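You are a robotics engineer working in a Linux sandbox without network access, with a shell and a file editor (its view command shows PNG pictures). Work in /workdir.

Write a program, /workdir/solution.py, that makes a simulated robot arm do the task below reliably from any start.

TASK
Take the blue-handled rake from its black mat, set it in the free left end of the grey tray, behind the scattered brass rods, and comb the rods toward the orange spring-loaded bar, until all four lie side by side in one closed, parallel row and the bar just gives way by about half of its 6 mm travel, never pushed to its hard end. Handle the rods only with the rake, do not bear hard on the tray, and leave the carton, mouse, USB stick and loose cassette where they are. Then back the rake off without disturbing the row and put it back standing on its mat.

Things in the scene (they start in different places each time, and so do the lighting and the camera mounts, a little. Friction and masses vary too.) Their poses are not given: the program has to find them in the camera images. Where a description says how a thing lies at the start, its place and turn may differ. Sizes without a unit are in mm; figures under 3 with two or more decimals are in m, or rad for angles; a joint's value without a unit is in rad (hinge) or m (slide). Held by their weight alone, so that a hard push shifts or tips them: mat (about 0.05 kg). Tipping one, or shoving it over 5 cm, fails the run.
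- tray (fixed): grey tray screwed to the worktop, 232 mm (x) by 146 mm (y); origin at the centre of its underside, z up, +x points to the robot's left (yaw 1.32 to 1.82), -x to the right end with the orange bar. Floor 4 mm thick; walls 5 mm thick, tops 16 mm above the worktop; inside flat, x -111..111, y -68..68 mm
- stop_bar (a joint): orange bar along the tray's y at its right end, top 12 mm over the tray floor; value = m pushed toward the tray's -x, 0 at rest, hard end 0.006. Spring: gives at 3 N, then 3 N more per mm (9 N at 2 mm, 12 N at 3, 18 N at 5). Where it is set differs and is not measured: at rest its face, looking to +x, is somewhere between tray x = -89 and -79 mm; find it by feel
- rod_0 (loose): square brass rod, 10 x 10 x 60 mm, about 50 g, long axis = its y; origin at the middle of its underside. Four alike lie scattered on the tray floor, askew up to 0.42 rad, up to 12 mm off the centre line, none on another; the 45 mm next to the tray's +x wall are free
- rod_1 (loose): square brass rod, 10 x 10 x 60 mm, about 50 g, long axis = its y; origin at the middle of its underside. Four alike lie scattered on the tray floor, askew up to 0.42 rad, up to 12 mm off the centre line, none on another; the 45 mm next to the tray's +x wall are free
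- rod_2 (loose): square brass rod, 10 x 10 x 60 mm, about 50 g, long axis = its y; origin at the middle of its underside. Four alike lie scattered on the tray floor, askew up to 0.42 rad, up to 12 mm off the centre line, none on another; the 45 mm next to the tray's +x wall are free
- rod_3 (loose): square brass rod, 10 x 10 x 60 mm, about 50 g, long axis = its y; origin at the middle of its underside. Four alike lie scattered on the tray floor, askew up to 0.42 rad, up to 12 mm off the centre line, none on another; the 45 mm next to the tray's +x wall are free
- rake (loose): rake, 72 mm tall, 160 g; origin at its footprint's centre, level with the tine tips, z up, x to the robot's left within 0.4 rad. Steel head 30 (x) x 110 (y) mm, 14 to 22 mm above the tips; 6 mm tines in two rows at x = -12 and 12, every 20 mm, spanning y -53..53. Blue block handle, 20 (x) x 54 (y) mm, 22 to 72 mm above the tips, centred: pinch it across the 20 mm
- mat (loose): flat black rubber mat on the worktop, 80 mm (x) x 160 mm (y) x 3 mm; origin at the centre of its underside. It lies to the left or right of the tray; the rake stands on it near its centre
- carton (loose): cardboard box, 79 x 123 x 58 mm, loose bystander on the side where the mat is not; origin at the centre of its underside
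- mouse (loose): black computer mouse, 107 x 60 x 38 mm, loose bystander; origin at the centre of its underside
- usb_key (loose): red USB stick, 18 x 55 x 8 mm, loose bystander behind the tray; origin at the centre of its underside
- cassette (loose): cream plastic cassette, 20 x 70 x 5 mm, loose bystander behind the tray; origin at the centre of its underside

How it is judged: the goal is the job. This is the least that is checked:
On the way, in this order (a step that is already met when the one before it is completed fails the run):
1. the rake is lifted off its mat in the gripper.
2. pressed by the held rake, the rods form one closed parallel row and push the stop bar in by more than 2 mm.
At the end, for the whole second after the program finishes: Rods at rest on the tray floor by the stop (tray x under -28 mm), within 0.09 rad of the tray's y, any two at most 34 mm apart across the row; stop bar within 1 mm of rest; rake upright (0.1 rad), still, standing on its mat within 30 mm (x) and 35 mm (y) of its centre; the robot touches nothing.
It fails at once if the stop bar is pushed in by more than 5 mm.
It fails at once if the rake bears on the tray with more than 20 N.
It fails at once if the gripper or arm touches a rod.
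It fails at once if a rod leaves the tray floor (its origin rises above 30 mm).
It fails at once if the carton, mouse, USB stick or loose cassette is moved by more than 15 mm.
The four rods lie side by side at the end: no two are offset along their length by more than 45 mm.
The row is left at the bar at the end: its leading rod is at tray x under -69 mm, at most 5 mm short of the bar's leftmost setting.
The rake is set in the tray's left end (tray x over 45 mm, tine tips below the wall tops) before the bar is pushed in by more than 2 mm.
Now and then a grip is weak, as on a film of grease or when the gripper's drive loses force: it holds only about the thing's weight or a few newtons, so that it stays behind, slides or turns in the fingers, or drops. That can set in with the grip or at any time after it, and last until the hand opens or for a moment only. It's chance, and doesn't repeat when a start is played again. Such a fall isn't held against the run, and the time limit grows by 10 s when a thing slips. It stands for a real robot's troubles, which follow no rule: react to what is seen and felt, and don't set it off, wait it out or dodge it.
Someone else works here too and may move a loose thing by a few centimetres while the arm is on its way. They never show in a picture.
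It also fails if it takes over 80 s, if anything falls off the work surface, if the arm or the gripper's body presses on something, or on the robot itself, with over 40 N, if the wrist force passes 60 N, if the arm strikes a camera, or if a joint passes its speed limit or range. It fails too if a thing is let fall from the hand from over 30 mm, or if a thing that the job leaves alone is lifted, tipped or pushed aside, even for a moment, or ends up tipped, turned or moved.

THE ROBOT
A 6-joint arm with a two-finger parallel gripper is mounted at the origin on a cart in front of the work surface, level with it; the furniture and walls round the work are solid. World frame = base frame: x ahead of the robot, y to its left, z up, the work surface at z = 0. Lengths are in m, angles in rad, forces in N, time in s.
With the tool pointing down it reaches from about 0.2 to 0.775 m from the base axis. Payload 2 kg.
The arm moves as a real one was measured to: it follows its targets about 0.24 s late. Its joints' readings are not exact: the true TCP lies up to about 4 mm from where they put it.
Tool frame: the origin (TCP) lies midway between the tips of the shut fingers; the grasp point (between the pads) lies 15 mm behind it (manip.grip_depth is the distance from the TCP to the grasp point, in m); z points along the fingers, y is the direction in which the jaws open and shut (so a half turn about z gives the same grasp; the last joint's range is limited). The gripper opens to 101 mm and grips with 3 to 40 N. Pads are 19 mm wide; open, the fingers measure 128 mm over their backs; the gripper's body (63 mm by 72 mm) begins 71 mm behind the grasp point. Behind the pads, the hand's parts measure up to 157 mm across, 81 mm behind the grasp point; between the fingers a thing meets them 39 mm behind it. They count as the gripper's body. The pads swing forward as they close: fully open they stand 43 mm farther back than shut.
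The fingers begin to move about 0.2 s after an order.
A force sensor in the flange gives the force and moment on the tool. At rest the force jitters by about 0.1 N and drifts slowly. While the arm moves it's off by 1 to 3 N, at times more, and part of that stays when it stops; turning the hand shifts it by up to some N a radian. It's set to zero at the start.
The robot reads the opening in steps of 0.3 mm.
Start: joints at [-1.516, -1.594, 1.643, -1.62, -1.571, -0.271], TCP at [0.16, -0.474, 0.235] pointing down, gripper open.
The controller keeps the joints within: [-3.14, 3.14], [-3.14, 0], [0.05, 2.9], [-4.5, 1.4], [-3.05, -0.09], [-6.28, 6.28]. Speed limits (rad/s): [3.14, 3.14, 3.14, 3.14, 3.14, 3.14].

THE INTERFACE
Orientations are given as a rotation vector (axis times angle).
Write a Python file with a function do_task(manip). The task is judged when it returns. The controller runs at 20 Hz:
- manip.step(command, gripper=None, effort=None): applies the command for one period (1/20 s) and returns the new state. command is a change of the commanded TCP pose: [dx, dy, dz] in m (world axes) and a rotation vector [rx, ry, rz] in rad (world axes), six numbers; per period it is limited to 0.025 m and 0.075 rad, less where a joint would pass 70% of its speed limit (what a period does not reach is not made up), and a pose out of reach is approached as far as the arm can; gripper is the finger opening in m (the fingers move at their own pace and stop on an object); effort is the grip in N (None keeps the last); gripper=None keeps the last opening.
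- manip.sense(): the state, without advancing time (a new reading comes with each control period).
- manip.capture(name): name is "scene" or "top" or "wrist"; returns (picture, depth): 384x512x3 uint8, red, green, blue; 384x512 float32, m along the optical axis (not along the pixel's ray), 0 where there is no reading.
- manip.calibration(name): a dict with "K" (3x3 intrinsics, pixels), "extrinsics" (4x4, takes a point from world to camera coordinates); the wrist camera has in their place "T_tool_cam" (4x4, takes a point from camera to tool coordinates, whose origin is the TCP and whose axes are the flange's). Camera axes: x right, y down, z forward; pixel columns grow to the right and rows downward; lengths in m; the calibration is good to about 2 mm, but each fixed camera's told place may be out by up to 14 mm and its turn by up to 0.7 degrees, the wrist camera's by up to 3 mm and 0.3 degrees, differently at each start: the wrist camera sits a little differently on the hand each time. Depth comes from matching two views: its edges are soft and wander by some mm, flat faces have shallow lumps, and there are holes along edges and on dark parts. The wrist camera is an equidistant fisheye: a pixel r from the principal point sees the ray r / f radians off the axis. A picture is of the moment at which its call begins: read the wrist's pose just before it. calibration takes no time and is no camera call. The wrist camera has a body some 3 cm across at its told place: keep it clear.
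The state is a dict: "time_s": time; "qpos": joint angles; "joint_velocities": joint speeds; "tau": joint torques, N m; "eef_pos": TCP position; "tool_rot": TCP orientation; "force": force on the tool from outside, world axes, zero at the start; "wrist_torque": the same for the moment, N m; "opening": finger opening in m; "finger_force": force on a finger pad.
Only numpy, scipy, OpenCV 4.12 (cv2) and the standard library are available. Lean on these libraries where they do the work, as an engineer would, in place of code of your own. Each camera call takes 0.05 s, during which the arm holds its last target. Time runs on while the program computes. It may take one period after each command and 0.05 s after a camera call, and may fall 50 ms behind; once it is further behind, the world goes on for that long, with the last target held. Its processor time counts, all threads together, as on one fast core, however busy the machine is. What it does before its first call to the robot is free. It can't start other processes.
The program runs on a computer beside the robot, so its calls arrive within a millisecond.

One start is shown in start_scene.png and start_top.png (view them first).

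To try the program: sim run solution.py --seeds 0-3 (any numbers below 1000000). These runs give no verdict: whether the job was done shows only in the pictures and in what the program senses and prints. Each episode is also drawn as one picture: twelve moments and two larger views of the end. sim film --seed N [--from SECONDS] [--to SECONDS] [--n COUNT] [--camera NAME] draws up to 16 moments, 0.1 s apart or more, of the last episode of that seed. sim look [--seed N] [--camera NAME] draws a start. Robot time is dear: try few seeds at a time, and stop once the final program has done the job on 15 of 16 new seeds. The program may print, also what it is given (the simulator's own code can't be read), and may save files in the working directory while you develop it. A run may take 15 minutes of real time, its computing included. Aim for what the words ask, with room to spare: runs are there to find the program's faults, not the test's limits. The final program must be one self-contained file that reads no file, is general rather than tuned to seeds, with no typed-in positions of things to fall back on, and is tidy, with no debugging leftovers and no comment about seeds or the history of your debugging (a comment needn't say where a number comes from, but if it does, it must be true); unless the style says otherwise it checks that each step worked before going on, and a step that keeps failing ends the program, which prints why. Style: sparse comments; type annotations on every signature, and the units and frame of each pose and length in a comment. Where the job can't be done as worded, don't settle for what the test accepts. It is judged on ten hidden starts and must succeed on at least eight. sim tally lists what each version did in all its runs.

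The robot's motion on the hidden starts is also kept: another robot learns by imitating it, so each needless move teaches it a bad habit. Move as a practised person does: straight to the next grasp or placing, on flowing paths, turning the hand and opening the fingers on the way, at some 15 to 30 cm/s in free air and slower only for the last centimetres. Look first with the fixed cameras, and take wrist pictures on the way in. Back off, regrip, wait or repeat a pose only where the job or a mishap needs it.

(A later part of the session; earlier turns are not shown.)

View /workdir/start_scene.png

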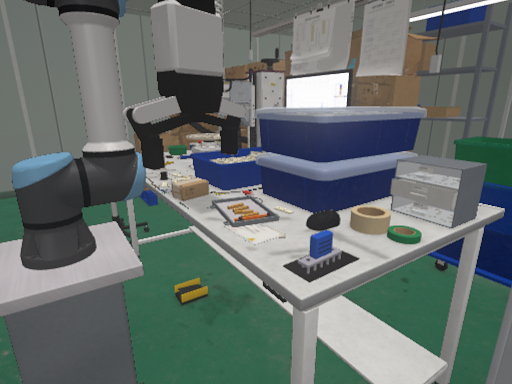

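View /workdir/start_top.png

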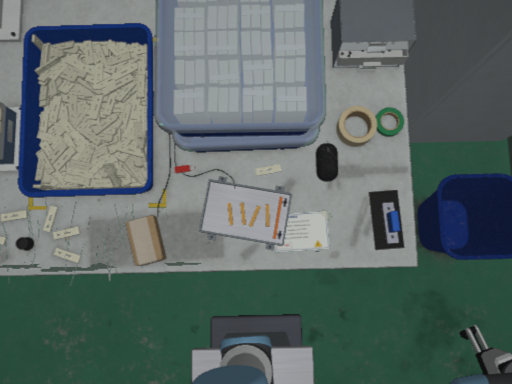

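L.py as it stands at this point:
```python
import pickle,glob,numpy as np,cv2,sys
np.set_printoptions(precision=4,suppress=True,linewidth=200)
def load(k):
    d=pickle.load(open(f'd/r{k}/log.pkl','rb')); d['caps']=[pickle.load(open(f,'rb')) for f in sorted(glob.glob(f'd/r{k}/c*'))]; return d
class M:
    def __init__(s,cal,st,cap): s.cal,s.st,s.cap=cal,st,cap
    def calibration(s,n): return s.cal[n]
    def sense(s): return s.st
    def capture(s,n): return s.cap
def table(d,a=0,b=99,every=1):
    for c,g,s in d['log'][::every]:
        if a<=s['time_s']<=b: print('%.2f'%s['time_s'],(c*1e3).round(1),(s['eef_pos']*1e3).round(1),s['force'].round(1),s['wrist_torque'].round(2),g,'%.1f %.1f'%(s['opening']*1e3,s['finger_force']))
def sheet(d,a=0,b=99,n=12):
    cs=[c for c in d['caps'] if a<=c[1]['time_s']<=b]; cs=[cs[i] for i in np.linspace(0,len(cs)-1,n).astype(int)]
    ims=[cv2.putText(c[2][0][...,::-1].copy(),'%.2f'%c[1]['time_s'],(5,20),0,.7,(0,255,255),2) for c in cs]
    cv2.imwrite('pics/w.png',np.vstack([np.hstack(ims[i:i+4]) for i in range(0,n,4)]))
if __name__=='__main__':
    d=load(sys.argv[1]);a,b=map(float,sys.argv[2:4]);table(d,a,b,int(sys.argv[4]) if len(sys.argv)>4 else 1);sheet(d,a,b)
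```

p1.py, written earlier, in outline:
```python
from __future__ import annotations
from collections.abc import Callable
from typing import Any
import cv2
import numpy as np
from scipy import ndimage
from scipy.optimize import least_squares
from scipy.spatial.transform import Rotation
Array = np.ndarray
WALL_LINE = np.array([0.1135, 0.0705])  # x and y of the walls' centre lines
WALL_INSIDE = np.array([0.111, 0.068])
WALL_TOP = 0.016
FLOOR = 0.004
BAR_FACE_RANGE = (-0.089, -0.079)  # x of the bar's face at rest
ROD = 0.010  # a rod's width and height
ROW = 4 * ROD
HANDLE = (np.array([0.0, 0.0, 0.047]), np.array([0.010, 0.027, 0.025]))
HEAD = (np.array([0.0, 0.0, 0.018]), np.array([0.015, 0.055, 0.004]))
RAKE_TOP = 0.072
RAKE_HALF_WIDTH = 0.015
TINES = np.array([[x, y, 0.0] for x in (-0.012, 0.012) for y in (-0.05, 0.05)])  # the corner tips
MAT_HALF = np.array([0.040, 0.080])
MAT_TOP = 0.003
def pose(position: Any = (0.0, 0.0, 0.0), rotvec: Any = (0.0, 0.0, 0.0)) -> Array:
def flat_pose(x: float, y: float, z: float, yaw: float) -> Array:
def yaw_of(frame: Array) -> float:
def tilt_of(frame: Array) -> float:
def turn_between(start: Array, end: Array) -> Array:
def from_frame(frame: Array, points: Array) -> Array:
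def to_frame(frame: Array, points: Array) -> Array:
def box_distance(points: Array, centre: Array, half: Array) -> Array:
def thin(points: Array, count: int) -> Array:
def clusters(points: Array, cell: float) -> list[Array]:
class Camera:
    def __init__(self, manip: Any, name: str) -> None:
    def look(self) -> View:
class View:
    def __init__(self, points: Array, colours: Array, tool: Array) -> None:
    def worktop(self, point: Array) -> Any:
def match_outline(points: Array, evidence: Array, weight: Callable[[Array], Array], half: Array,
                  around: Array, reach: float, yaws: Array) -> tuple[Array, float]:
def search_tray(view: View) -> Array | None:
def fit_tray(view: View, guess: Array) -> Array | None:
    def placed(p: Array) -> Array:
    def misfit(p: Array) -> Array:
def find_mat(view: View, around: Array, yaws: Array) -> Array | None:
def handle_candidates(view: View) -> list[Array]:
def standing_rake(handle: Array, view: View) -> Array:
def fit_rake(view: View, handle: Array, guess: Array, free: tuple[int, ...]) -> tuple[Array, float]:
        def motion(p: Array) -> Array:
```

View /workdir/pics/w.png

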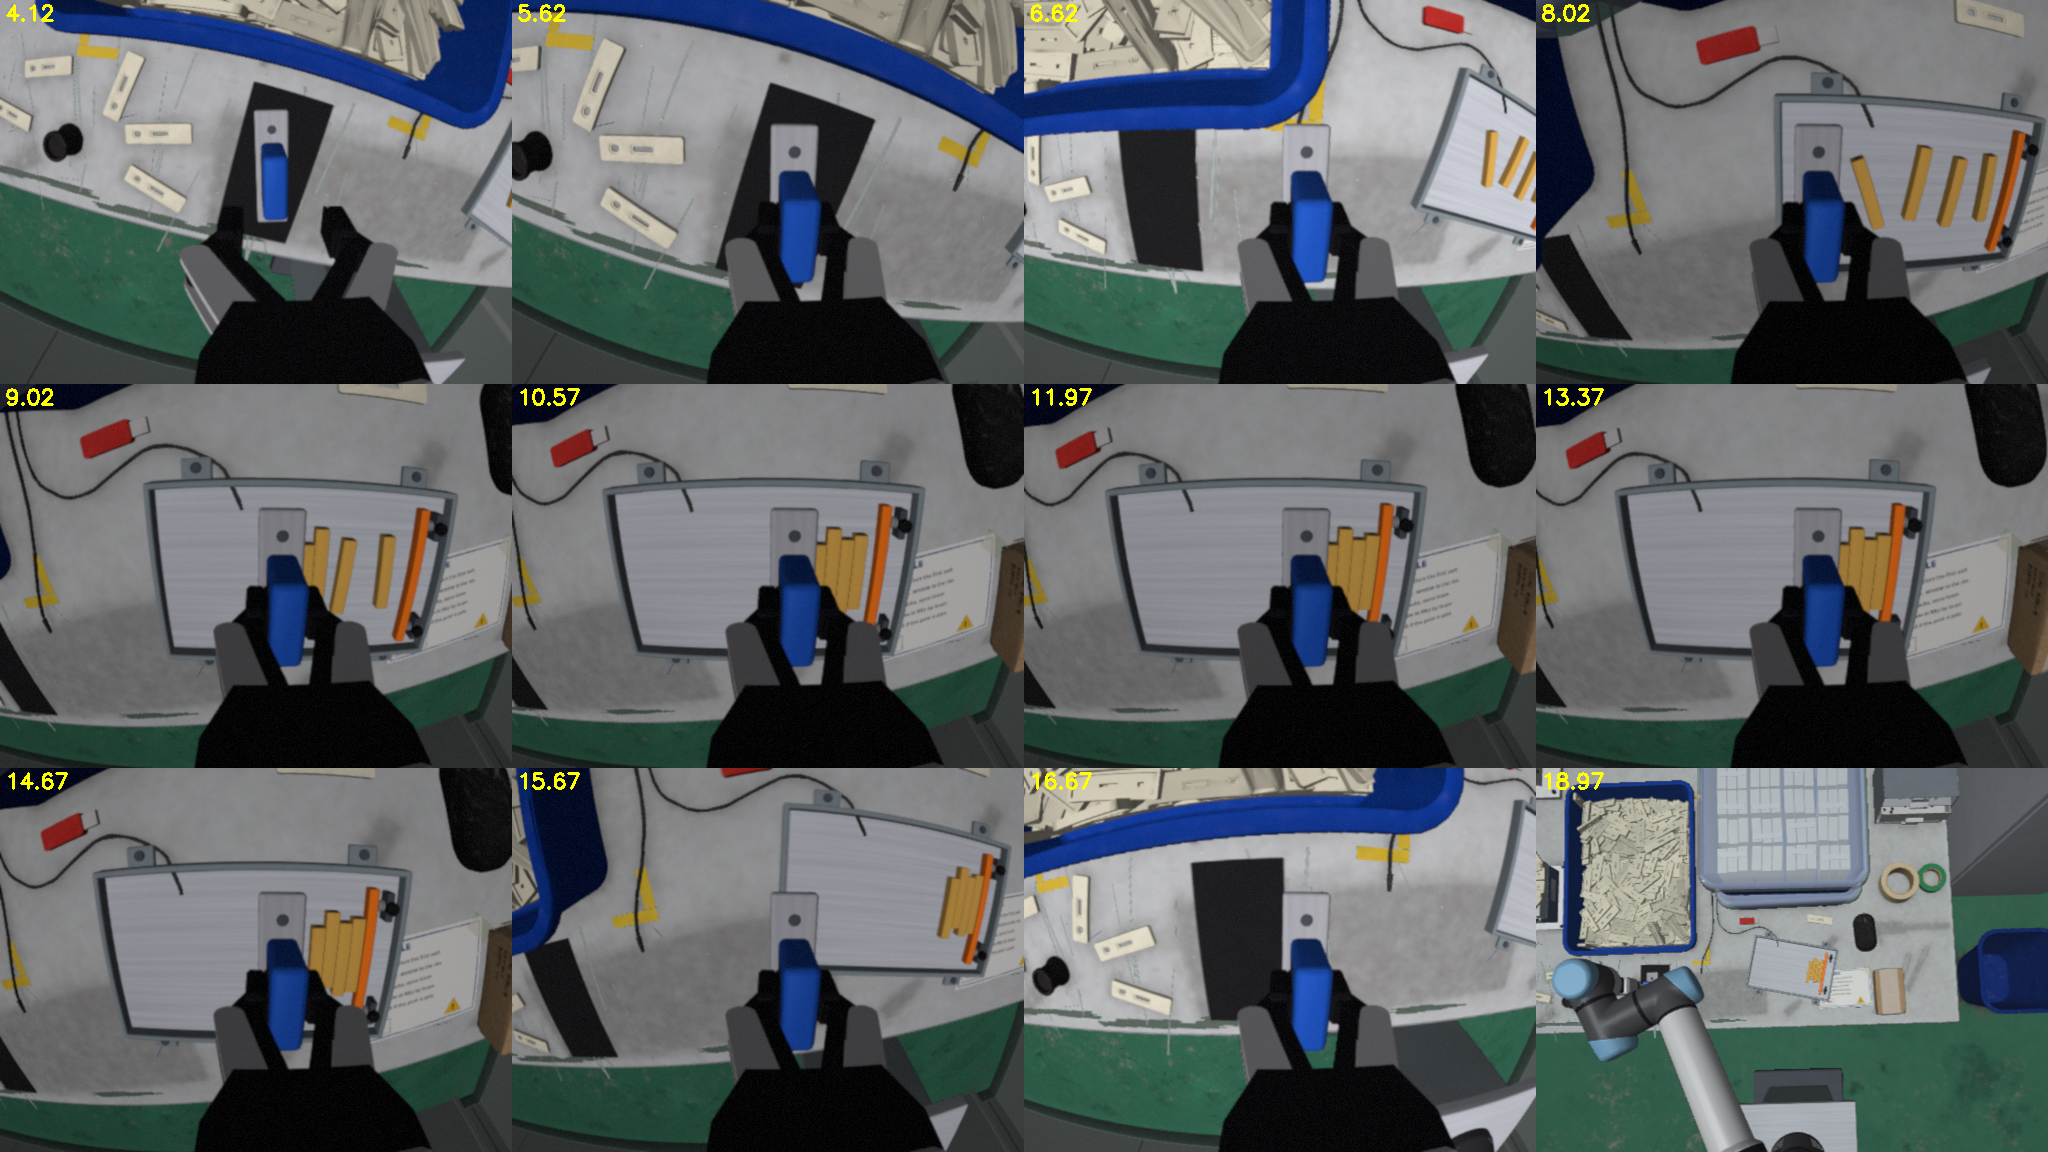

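```bash
cd /workdir; cat > t2.py <<'E'
from L import *
from p1 import *
for k in ('6329','7028'):
    d=load(k); pts=[]
    n,s,cap=d['caps'][0]; v=Camera(M(d['cal'],s,cap),'top').look(); tr=search_tray(v)
    c=Camera(M(d['cal'],s,cap),'top'); P=from_frame(np.linalg.inv(d['cal']['top']['extrinsics']),c.rays*cap[1].reshape(-1,1)); P=P[cap[1].ravel()>0]; print('top tray',tr[:3,3])
    for lo in np.arange(.03,.36,.03):
        m=(P[:,2]>lo)&(P[:,2]<lo+.03)&(P[:,0]>.5)&(P[:,0]<.8)
        a=P[m&(P[:,1]>-.1)&(P[:,1]<.17)]; b=P[m&(P[:,1]>.21)&(P[:,1]<.5)]
        print(round(lo,2),np.sort(a[:,0])[5].round(3) if len(a)>5 else None, np.sort(b[:,0])[5].round(3) if len(b)>5 else None)
    for n,s,cap in d['caps']:
        if n!='wrist':continue
        c=Camera(M(d['cal'],s,cap),n); v=c.look(); t=fit_tray(v,tr)
        if t is not None: tr=t
        T=v.tool@d['cal']['wrist']['T_tool_cam']; de=cap[1][::2,::2].reshape(-1,1); P=from_frame(T,c.rays*de)[de[:,0]>0]; pts.append(P[(P[:,0]>s['eef_pos'][0]+.07)])
        if 10<s['time_s']<15.5:
            # bar and wall in colour only
            K=d['cal']['wrist']['K']; X,Y=np.meshgrid(np.arange(-.125,-.02,.0002),np.arange(0.0,.05,.001))
            q=to_frame(T,from_frame(tr,np.stack([X,Y,0*X+.016],-1))); r=np.hypot(q[...,0],q[...,1]); th=np.arctan2(r,q[...,2])
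            im=cv2.remap(cap[0],(K[0,2]+K[0,0]*th*q[...,0]/r).astype('f4'),(K[1,2]+K[0,0]*th*q[...,1]/r).astype('f4'),cv2.INTER_CUBIC).astype(float)
            pr=(im[...,0]-im[...,2])[5:25].mean(0); i=np.argmax(pr>.5*pr.max())
            o=to_frame(tr,v.points[v.orange&(abs(v.height-.016)<.002)]); b=to_frame(tr,v.points[v.brass&(abs(v.height-.014)<.002)]);b=b[abs(b[:,1])<.07]
            print('%.2f'%s['time_s'],'barback %.1f'%(X[0,i]*1e3),np.percentile(o[:,0],[3,50,97]),np.percentile(o[:,1],[1,99]),np.percentile(b[:,0],[1,99]),len(b),s['wrist_torque'][0].round(2),to_frame(tr,s['eef_pos'])[0].round(4),t is not None)
    print('wrist tray',tr[:3,3])
    P=np.concatenate(pts)
    for lo in np.arange(.03,.36,.03):
        m=(P[:,2]>lo)&(P[:,2]<lo+.03)&(P[:,0]>.54)&(P[:,0]<.8)
        a=P[m&(P[:,1]>-.1)&(P[:,1]<.17)]; b=P[m&(P[:,1]>.21)&(P[:,1]<.5)]
        print(round(lo,2),np.sort(a[:,0])[30].round(3) if len(a)>30 else None, np.sort(b[:,0])[30].round(3) if len(b)>30 else None)
    F=np.array([np.r_[s['force'],s['wrist_torque']] for c,g,s in d['log'] if 11<s['time_s']<14]); print('lever',np.polyfit(F[:,3],F[:,1],1)[0]**-1)
E
python3 t2.py
```

```text
top tray [0.5238 0.0052 0.    ]
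0.03 0.683 0.502
0.06 0.68 0.566
0.09 0.675 0.564
0.12 0.668 0.566
0.15 0.669 None
0.18 0.685 None
0.21 0.682 None
0.24 0.677 0.792
0.27 0.668 None
0.3 0.666 None
0.33 0.676 None
10.22 barback -90.2 [-0.2328 -0.0867 -0.0831] [-0.0568  0.0594] [-0.2329 -0.0375] 736 0.14 -0.0176 True
10.57 barback -90.2 [-0.2333 -0.0867 -0.0833] [-0.0569  0.0565] [-0.2343 -0.0398] 739 0.14 -0.0199 True
10.92 barback -90.6 [-0.2304 -0.0871 -0.0836] [-0.0557  0.0588] [-0.233  -0.0424] 725 0.15 -0.0225 True
11.27 barback -90.2 [-0.2316 -0.0869 -0.0834] [-0.0565  0.0566] [-0.232  -0.0443] 734 0.13 -0.0244 True
11.62 barback -90.4 [-0.2335 -0.0869 -0.0834] [-0.0565  0.0592] [-0.2351 -0.0469] 749 0.14 -0.027 True
11.97 barback -90.8 [-0.2318 -0.0872 -0.0836] [-0.0567  0.0623] [-0.2347 -0.0484] 746 1.75 -0.0285 True
12.32 barback -91.8 [-0.2282 -0.0885 -0.0849] [-0.0564  0.0621] [-0.2355 -0.0496] 750 2.84 -0.0298 True
12.67 barback -92.2 [-0.2282 -0.0888 -0.0851] [-0.0565  0.0486] [-0.236 -0.05 ] 737 3.51 -0.0303 True
13.02 barback -92.8 [-0.2342 -0.0894 -0.0858] [-0.0564  0.0682] [-0.2335 -0.0506] 746 3.94 -0.0309 True
13.37 barback -93.2 [-0.2284 -0.0896 -0.0861] [-0.0565  0.0348] [-0.2342 -0.0511] 743 4.23 -0.0313 True
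13.92 barback -93.2 [-0.2347 -0.0897 -0.086 ] [-0.0566  0.0703] [-0.2357 -0.051 ] 745 4.46 -0.0315 True
14.17 barback -93.2 [-0.233  -0.0895 -0.086 ] [-0.0567  0.0579] [-0.2332 -0.051 ] 749 3.73 -0.0312 True
14.42 barback -91.2 [-0.2338 -0.0879 -0.0844] [-0.0564  0.0531] [-0.2351 -0.0487] 759 1.32 -0.029 True
14.67 barback -90.4 [-0.2339 -0.0869 -0.0833] [-0.0563  0.0672] [-0.2375 -0.0441] 852 0.04 -0.0192 True
14.92 barback -90.6 [-0.2297 -0.0868 -0.0834] [-0.0559  0.0601] [-0.2345 -0.044 ] 781 -0.09 -0.0128 True
15.17 barback -89.8 [-0.2268 -0.0865 -0.0832] [-0.0566  0.0705] [-0.2333 -0.0437] 668 -0.1 0.0117 True
15.42 barback -89.2 [-0.0912 -0.0862 -0.0827] [-0.0557  0.0561] [-0.1446 -0.0432] 560 -0.0 0.0601 True
wrist tray [0.5122 0.0006 0.0021]
0.03 0.676 0.551
0.06 0.675 0.552
0.09 0.66 0.552
0.12 0.656 None
0.15 0.661 None
0.18 None None
0.21 None None
0.24 None None
0.27 None None
0.3 None None
0.33 None None
lever 0.35855852760205004
top tray [ 0.4581 -0.0236  0.    ]
0.03 0.67 0.556
0.06 0.669 0.554
0.09 0.66 0.553
0.12 0.657 None
0.15 0.658 None
0.18 0.675 None
0.21 0.671 None
0.24 0.666 None
0.27 0.66 None
0.3 0.659 None
0.33 0.687 None
10.33 barback -94.4 [-0.095  -0.091  -0.0878] [-0.0567  0.0304] [-0.0785 -0.0431] 665 0.16 -0.0244 True
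10.68 barback -94.6 [-0.0946 -0.0906 -0.0874] [-0.0566  0.0304] [-0.0805 -0.0454] 660 0.16 -0.0267 True
11.03 barback -94.6 [-0.095  -0.091  -0.0877] [-0.0566  0.0294] [-0.0831 -0.0479] 662 0.15 -0.0291 True
11.38 barback -94.8 [-0.0949 -0.091  -0.0879] [-0.0564  0.0295] [-0.0862 -0.0503] 684 0.17 -0.0316 True
11.73 barback -95.0 [-0.0953 -0.0912 -0.0879] [-0.0563  0.029 ] [-0.0876 -0.0522] 677 1.44 -0.0335 True
12.08 barback -96.2 [-0.0961 -0.0924 -0.0889] [-0.0564  0.0284] [-0.0889 -0.0533] 671 2.63 -0.0348 True
12.43 barback -96.8 [-0.0969 -0.093  -0.0896] [-0.0559  0.0282] [-0.0894 -0.0541] 670 3.39 -0.0356 True
12.78 barback -97.2 [-0.097  -0.0933 -0.0901] [-0.0567  0.0284] [-0.0899 -0.0547] 670 3.89 -0.0362 True
13.13 barback -97.2 [-0.0973 -0.0935 -0.0902] [-0.0564  0.0287] [-0.09   -0.0546] 675 4.15 -0.0362 True
13.63 barback -97.6 [-0.0976 -0.0937 -0.0904] [-0.0556  0.0286] [-0.0901 -0.0551] 666 4.39 -0.0366 True
13.88 barback -97.6 [-0.0978 -0.0936 -0.0903] [-0.0563  0.0287] [-0.0901 -0.0548] 675 3.59 -0.0364 True
14.13 barback -95.2 [-0.0953 -0.0914 -0.0881] [-0.0563  0.0287] [-0.0878 -0.0524] 682 1.21 -0.0337 True
14.38 barback -95.0 [-0.0948 -0.091  -0.0879] [-0.0565  0.0316] [-0.0876 -0.0486] 823 0.04 -0.0249 True
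14.63 barback -95.0 [-0.0952 -0.091  -0.0877] [-0.0553  0.0438] [-0.0874 -0.0484] 773 -0.06 -0.0183 True
14.88 barback -94.6 [-0.095  -0.0908 -0.0878] [-0.0552  0.0565] [-0.0874 -0.0481] 655 -0.13 0.0044 True
15.13 barback -94.2 [-0.0954 -0.0904 -0.0874] [-0.0555  0.0553] [-0.0871 -0.0474] 518 -0.02 0.0574 True
15.38 barback -94.6 [-0.0957 -0.0914 -0.0881] [-0.0555  0.054 ] [-0.0882 -0.049 ] 382 -0.01 0.1141 True
wrist tray [ 0.4614 -0.0152  0.0028]
0.03 0.68 0.557
0.06 0.68 0.556
0.09 None 0.555
0.12 None None
0.15 None None
0.18 None None
0.21 None None
0.24 None None
0.27 None None
0.3 None None
0.33 None None
lever 0.35308537553126085
```

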